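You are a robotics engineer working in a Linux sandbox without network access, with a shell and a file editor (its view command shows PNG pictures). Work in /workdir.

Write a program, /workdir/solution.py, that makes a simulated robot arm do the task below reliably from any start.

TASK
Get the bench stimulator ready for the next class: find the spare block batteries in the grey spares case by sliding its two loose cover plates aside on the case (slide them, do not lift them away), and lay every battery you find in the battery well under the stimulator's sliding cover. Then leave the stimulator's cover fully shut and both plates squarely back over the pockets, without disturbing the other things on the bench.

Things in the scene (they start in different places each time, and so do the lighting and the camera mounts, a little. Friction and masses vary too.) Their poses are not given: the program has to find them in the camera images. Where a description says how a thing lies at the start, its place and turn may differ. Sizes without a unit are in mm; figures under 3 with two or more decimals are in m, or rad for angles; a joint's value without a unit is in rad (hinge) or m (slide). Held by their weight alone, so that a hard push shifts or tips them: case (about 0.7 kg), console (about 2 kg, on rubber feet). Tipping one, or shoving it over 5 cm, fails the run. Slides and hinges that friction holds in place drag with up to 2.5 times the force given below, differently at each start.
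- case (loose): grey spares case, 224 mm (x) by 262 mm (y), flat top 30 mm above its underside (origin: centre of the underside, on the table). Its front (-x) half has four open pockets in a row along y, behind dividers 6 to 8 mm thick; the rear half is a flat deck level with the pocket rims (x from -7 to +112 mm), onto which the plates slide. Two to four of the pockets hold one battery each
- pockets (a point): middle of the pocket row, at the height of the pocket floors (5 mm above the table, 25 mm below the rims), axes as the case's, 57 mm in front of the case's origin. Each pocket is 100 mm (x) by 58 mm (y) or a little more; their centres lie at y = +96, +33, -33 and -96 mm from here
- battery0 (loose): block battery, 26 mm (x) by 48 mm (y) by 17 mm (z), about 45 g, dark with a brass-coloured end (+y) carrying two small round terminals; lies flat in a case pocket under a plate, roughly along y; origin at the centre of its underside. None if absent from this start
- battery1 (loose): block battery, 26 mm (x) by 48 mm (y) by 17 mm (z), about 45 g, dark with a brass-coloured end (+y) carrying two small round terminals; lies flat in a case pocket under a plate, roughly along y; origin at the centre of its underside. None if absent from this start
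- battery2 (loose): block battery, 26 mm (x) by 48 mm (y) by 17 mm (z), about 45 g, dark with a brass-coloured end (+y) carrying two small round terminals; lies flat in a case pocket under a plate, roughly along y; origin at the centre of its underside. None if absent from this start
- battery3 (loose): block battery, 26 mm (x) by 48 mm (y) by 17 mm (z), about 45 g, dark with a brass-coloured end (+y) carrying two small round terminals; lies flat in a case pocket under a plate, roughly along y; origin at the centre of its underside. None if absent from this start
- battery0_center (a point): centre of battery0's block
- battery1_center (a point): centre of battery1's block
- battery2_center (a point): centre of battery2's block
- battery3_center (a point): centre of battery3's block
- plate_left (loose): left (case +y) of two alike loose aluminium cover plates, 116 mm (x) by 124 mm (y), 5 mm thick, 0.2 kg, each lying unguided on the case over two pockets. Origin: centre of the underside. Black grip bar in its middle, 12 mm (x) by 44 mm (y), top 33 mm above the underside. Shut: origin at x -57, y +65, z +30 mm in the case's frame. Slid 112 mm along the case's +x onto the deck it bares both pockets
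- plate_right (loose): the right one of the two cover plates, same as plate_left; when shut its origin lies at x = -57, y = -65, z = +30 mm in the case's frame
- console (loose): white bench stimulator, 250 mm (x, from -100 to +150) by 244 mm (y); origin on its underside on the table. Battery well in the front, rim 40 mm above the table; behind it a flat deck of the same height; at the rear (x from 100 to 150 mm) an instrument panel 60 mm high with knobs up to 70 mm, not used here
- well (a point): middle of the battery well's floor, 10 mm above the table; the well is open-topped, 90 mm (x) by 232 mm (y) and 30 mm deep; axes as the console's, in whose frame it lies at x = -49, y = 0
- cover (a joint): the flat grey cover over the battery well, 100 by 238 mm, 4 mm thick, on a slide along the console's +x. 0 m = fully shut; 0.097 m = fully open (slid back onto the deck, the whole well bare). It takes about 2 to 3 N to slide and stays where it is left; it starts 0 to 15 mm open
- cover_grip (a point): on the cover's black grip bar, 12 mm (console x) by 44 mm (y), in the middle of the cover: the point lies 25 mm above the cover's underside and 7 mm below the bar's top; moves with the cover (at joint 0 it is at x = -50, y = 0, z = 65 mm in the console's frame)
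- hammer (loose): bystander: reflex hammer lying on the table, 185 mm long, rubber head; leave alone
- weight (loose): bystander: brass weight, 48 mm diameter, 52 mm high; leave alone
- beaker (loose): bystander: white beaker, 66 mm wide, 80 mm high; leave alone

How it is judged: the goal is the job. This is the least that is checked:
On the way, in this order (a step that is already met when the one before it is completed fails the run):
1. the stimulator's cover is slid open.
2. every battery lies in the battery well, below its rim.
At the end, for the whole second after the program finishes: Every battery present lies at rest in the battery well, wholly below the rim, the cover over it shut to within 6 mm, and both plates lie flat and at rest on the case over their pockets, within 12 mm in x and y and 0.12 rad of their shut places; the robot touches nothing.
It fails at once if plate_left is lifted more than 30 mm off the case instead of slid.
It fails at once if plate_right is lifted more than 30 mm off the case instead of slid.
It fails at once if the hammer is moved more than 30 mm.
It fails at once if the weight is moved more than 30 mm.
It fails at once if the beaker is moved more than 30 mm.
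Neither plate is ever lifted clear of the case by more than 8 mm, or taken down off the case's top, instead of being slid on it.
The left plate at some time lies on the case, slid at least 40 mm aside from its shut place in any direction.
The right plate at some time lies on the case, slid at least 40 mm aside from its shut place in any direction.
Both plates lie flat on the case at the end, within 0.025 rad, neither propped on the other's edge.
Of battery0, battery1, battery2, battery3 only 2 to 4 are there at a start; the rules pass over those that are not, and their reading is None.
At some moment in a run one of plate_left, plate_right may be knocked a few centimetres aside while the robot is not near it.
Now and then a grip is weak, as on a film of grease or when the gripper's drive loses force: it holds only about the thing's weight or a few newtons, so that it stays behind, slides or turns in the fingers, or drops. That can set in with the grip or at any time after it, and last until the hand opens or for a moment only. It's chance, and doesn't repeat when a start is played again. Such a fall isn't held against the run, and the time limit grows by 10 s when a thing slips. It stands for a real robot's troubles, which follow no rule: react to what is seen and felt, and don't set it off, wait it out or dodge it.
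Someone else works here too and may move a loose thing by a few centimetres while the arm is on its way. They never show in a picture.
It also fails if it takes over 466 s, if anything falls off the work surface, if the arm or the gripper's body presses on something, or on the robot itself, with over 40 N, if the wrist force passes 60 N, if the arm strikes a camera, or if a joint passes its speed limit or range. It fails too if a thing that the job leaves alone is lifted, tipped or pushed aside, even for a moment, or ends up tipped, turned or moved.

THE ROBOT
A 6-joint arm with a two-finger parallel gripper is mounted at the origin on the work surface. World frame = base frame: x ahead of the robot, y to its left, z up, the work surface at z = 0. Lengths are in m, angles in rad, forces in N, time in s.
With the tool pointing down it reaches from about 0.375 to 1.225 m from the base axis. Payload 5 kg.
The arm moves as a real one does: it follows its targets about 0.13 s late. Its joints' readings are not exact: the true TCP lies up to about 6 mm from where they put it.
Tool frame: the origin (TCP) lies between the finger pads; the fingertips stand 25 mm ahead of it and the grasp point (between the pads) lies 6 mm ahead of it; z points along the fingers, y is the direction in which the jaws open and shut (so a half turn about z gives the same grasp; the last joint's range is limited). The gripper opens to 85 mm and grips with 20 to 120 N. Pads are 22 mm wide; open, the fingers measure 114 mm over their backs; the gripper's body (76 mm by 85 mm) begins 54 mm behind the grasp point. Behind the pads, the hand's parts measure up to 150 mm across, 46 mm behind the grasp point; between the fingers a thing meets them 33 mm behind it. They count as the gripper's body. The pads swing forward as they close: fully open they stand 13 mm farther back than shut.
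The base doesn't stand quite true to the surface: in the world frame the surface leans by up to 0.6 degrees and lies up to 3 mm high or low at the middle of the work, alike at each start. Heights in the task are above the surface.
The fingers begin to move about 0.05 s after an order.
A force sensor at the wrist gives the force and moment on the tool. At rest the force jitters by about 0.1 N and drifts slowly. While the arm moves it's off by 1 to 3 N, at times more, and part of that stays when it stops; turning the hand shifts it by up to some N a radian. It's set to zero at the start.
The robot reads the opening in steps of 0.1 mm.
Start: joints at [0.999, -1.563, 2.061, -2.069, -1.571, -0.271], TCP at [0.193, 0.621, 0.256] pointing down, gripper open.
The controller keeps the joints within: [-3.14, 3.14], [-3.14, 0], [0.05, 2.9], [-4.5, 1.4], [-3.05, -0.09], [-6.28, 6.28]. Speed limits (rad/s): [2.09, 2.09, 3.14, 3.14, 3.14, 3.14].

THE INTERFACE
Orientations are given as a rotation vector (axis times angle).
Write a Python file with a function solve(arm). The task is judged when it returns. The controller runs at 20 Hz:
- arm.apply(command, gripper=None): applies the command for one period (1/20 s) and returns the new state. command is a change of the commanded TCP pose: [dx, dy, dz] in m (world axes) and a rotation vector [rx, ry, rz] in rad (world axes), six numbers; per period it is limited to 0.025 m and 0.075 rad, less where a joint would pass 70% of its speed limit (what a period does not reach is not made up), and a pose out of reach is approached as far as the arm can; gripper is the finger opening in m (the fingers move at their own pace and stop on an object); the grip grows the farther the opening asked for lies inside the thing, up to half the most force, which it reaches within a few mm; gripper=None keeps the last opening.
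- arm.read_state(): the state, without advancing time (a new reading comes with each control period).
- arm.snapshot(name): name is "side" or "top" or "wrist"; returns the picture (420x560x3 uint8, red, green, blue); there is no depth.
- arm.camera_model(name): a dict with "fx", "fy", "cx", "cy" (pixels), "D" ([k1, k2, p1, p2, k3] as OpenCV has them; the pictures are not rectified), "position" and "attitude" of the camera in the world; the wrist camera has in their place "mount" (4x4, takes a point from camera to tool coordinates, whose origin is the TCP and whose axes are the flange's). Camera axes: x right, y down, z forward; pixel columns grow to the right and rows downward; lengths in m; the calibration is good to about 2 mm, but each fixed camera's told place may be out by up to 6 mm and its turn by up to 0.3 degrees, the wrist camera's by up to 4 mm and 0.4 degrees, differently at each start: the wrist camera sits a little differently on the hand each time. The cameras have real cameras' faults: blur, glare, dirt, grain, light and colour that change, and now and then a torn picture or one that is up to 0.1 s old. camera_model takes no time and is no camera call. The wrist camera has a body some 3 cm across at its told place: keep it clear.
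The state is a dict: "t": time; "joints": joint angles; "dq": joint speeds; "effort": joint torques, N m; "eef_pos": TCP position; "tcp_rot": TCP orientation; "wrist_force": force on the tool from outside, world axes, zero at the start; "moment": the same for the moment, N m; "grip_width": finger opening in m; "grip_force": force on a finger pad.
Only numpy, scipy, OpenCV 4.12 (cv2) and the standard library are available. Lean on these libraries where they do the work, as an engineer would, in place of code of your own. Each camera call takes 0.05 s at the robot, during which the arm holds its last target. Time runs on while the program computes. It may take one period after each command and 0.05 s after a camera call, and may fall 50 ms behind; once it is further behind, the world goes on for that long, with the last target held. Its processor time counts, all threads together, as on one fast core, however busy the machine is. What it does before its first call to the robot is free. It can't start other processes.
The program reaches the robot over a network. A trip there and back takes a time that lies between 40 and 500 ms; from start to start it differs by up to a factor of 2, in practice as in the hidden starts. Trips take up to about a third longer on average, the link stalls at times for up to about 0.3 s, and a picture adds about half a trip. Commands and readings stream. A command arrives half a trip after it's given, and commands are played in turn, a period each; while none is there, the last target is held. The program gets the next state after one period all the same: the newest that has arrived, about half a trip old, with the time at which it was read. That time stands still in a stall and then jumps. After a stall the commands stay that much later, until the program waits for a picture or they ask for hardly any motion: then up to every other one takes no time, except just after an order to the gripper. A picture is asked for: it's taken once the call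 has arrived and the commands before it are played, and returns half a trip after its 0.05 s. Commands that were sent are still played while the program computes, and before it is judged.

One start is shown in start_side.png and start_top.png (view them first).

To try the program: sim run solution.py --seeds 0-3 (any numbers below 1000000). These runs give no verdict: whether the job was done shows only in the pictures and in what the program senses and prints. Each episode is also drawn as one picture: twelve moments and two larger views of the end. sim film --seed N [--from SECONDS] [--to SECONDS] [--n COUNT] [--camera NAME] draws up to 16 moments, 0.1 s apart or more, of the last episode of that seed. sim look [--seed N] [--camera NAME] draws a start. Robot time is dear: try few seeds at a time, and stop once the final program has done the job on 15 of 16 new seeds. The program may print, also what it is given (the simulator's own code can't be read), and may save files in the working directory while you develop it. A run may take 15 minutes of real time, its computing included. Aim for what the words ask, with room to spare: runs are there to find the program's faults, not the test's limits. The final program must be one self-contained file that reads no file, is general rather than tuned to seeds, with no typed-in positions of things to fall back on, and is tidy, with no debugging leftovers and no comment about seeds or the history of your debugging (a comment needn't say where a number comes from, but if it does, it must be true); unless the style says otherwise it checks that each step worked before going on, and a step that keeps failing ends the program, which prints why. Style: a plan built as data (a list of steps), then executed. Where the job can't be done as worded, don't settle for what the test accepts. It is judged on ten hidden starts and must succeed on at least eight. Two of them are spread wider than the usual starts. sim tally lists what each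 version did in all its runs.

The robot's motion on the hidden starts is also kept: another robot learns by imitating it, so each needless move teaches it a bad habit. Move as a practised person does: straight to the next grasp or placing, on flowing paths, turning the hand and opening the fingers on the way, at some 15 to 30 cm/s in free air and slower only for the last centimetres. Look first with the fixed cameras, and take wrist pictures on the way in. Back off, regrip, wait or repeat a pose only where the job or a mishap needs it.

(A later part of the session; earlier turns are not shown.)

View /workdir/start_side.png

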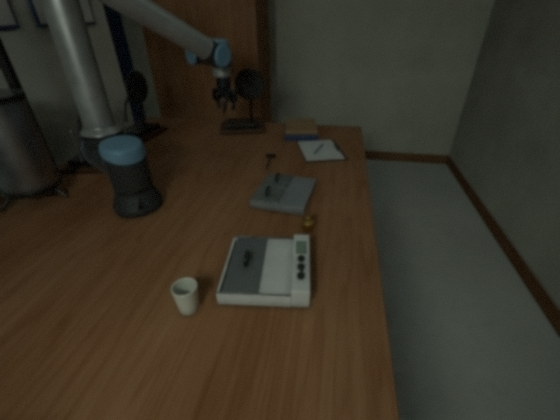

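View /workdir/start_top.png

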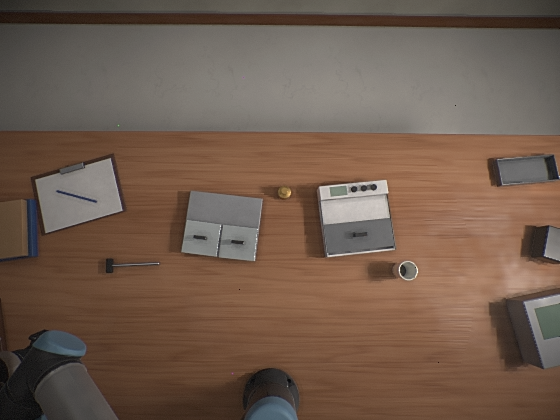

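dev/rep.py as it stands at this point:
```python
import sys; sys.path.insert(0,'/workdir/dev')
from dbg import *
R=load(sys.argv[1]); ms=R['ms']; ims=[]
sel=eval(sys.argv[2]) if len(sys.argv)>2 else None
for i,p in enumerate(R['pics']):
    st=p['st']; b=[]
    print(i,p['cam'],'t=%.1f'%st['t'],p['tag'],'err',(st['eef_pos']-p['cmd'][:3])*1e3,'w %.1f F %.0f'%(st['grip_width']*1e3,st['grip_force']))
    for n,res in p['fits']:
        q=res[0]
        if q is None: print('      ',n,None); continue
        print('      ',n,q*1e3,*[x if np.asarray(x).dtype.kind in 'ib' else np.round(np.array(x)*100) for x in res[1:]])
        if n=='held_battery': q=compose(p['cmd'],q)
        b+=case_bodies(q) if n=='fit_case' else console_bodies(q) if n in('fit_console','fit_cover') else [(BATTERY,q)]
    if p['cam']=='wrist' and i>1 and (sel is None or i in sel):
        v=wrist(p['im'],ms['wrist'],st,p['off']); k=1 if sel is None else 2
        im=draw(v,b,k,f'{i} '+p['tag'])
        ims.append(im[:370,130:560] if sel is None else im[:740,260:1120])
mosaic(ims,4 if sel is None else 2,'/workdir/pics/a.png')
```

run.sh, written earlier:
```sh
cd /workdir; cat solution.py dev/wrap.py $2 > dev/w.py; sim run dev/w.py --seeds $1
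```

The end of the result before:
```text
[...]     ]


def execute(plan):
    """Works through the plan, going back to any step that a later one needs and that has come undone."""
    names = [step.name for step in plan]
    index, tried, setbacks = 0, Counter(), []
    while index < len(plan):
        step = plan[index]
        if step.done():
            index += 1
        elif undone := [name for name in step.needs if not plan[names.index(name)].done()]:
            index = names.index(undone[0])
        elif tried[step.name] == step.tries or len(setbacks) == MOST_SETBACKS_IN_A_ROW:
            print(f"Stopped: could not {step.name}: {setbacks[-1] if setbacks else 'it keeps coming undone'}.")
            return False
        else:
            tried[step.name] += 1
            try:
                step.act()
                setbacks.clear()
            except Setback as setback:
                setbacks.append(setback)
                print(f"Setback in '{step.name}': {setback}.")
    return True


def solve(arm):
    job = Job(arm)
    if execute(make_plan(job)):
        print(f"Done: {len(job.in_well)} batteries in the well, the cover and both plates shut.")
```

```bash
cd /workdir && cat dev/run.sh dev/log.py; bash dev/run.sh 115
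```

```text
cd /workdir; cat solution.py dev/wrap.py $2 > dev/w.py; sim run dev/w.py --seeds $1
import sys; sys.path.insert(0,'/workdir/dev')
from dbg import *
np.set_printoptions(precision=1,suppress=True,linewidth=200)
R=load(sys.argv[1]); a,b=map(float,sys.argv[2:4]); n=int(sys.argv[4]) if len(sys.argv)>4 else 1
for k,(c,g,s) in enumerate(R['log']):
    if a<=s['t']<=b and (k%n==0 or g is not None): print('%.2f'%s['t'],c[:3]*1e3,g if g is None else round(g*1e3,1),'|',s['eef_pos']*1e3,s['wrist_force'],round(s['grip_width']*1e3,1),round(s['grip_force'],1))
seed 115: stopped at 7.93 s: the force at the wrist passed 60 N (7.93 s, 0.38 s of it while the program computed)
  peaks (forces smoothed over 0.04 s; joint_speed as a share of its limit): {'wrist_N': 67.62, 'joint_speed': 0.22}
  printed:
    0.0 key 4211540
    7.7 cover 6.8 plates [0. 0. 0. 0. 0. 0.] well []
seed 115 drawn, picture: /workdir/pics/film_59_115.png
1 run
```

```bash
cd /workdir && python3 dev/log.py 4211540 5.7 9; python3 dev/rep.py 4211540
```

```text
5.70 [ 0.   0.  -3.7] None | [562. 270. 125.] [ 0.2  0.2 -0. ] 36.0 0.0
5.74 [ 0.   0.  -3.1] None | [562. 270. 125.] [ 0.3  0.1 -0.2] 36.0 0.0
5.75 [ 0.  0. -3.] None | [562. 270. 125.] [ 0.2  0.2 -0.1] 36.0 0.0
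5.80 [ 0.   0.  -2.7] None | [562.  270.1 124.9] [ 0.  -0.1 -0.2] 36.0 0.0
5.85 [ 0.   0.  -1.9] None | [562.2 270.4 124.5] [-0.1 -0.1 -0.4] 36.0 0.0
5.90 [ 0.   0.  -0.9] None | [562.5 271.  123.7] [-0.3 -0.9  0.6] 36.0 0.0
5.98 [ 0.   0.  -0.2] None | [563.6 273.6 120. ] [-0.8 -1.   1.8] 36.0 0.0
6.03 [0. 0. 0.] None | [564.7 276.1 116. ] [-0.3 -0.3  1.6] 36.0 0.0
6.08 [0. 0. 0.] None | [565.7 278.4 110.6] [-0.3  0.2  1.3] 36.0 0.0
6.14 [0. 0. 0.] 14.0 | [566.4 280.2 103.4] [ 1.   1.  -0.4] 36.0 0.0
6.19 [0. 0. 0.] None | [566.5 280.9  97.7] [ 0.1  0.8 -0.5] 36.0 0.0
6.24 [0. 0. 0.] None | [566.6 281.3  92.8] [ 0.1  0.3 -0.3] 36.0 0.0
6.29 [0. 0. 0.] None | [566.5 281.4  89.2] [ 0.2  0.4 -0.3] 36.0 0.0
6.35 [0. 0. 0.] None | [566.6 281.5  86.4] [-0.1 -0.2  0.4] 36.0 0.0
6.40 [0. 0. 0.] None | [566.7 281.5  84.1] [0.2 0.2 0.6] 36.0 0.0
6.45 [ 0.4 -0.  -0. ] None | [566.7 281.5  81.7] [-0.2 -0.   0.1] 36.0 0.0
6.50 [ 1.5 -0.  -0. ] None | [566.7 281.5  79.7] [-0.5 -0.2 -0.4] 36.0 0.0
6.53 [ 3.4 -0.1 -0.1] None | [566.6 281.5  78.6] [ 0.2 -0.2 -0.1] 36.0 0.0
6.58 [ 5.1 -0.2 -0.2] None | [566.6 281.5  77.6] [ 0.2 -0.3  0.2] 36.0 0.0
6.63 [ 6.2 -0.2 -0.2] None | [566.6 281.5  77.1] [ 0.3 -0.2  0.3] 36.0 0.0
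6.68 [ 6.5 -0.2 -0.2] None | [566.7 281.5  76.9] [ 0. -0. -0.] 34.6 0.0
6.75 [ 6.5 -0.2 -0.2] None | [566.7 281.5  76.8] [ 0.1  0.  -0.2] 25.2 0.0
6.80 [ 6.5 -0.2 -0.2] None | [566.7 281.5  76.8] [-5.3 -0.7  6.4] 17.7 3.7
6.85 [ 6.5 -0.2 -0.2] None | [566.7 281.6  76.9] [-4.5 -0.9  6. ] 14.3 3.2
6.89 [ 6.5 -0.2 -0.2] None | [566.6 281.6  76.9] [-4.4 -1.   6. ] 14.1 3.2
6.91 [ 6.5 -0.2 -0.2] None | [566.6 281.6  76.9] [-4.3 -0.9  6.1] 14.1 3.2
6.96 [ 6.5 -0.2 -0.2] None | [566.6 281.6  76.9] [-4.2 -0.9  5.7] 14.1 3.1
7.01 [ 6.5 -0.2 -0.2] None | [566.6 281.6  76.9] [-4.6 -1.   6. ] 14.1 3.2
7.06 [ 6.3 -0.2 -0.2] None | [566.8 281.5  76.9] [-4.9 -1.4  6.3] 14.1 3.4
7.15 [ 5.4 -0.2 -0.2] None | [568.9 281.4  76.8] [-5.3 -3.1  8.7] 14.1 4.0
7.20 [ 4.2 -0.1 -0.1] None | [571.8 281.4  76.8] [-5.6 -3.3 10. ] 14.1 4.8
7.25 [ 3.1 -0.1 -0.1] None | [576.2 281.3  76.7] [-5.2 -3.9 11.9] 14.1 5.7
7.28 [ 2.2 -0.1 -0.1] None | [578.9 281.2  76.7] [-5.3 -4.5 12.3] 14.1 6.2
7.31 [ 1.2 -0.  -0. ] None | [582.8 281.1  76.7] [-5.2 -4.5 13.5] 14.1 6.9
7.36 [ 0.3 -0.  -0. ] None | [589.  280.9  76.7] [-5.7 -4.6 15.5] 14.1 8.1
7.41 [0. 0. 0.] None | [595.5 280.7  76.6] [-5.2 -4.6 19.1] 14.1 9.4
7.46 [0. 0. 0.] None | [602.1 280.5  76.6] [-5.8 -5.3 21.5] 14.1 10.5
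7.55 [0. 0. 0.] 36.0 | [614.2 280.2  76.6] [-5.  -5.4 26.4] 14.1 12.8
7.60 [0. 0. 0.] None | [620.9 280.   76.5] [-4.8 -6.1 28.9] 14.1 14.0
7.65 [0. 0. 0.] None | [627.6 279.8  76.5] [-4.9 -6.3 30. ] 14.1 15.1
7.68 [0. 0. 0.] None | [632.  279.7  76.5] [-6.7 -6.7 31. ] 14.1 15.8
0 top t=0.5 find the case and the stimulator err [0. 0. 0.] w 85.4 F 0
1 wrist t=1.6 find the case and the stimulator err [0. 0. 0.] w 85.4 F 0
2 wrist t=5.0 open the cover err [-0.  0. -0.] w 36.0 F 0
       fit_cover [609.9 280.3   0.8 -29.4   6.8] [100.  94.] [85 63]
       fit_console [609.9 280.3   0.8 -29.4   6.8] [100.  94.] [85 63]
```

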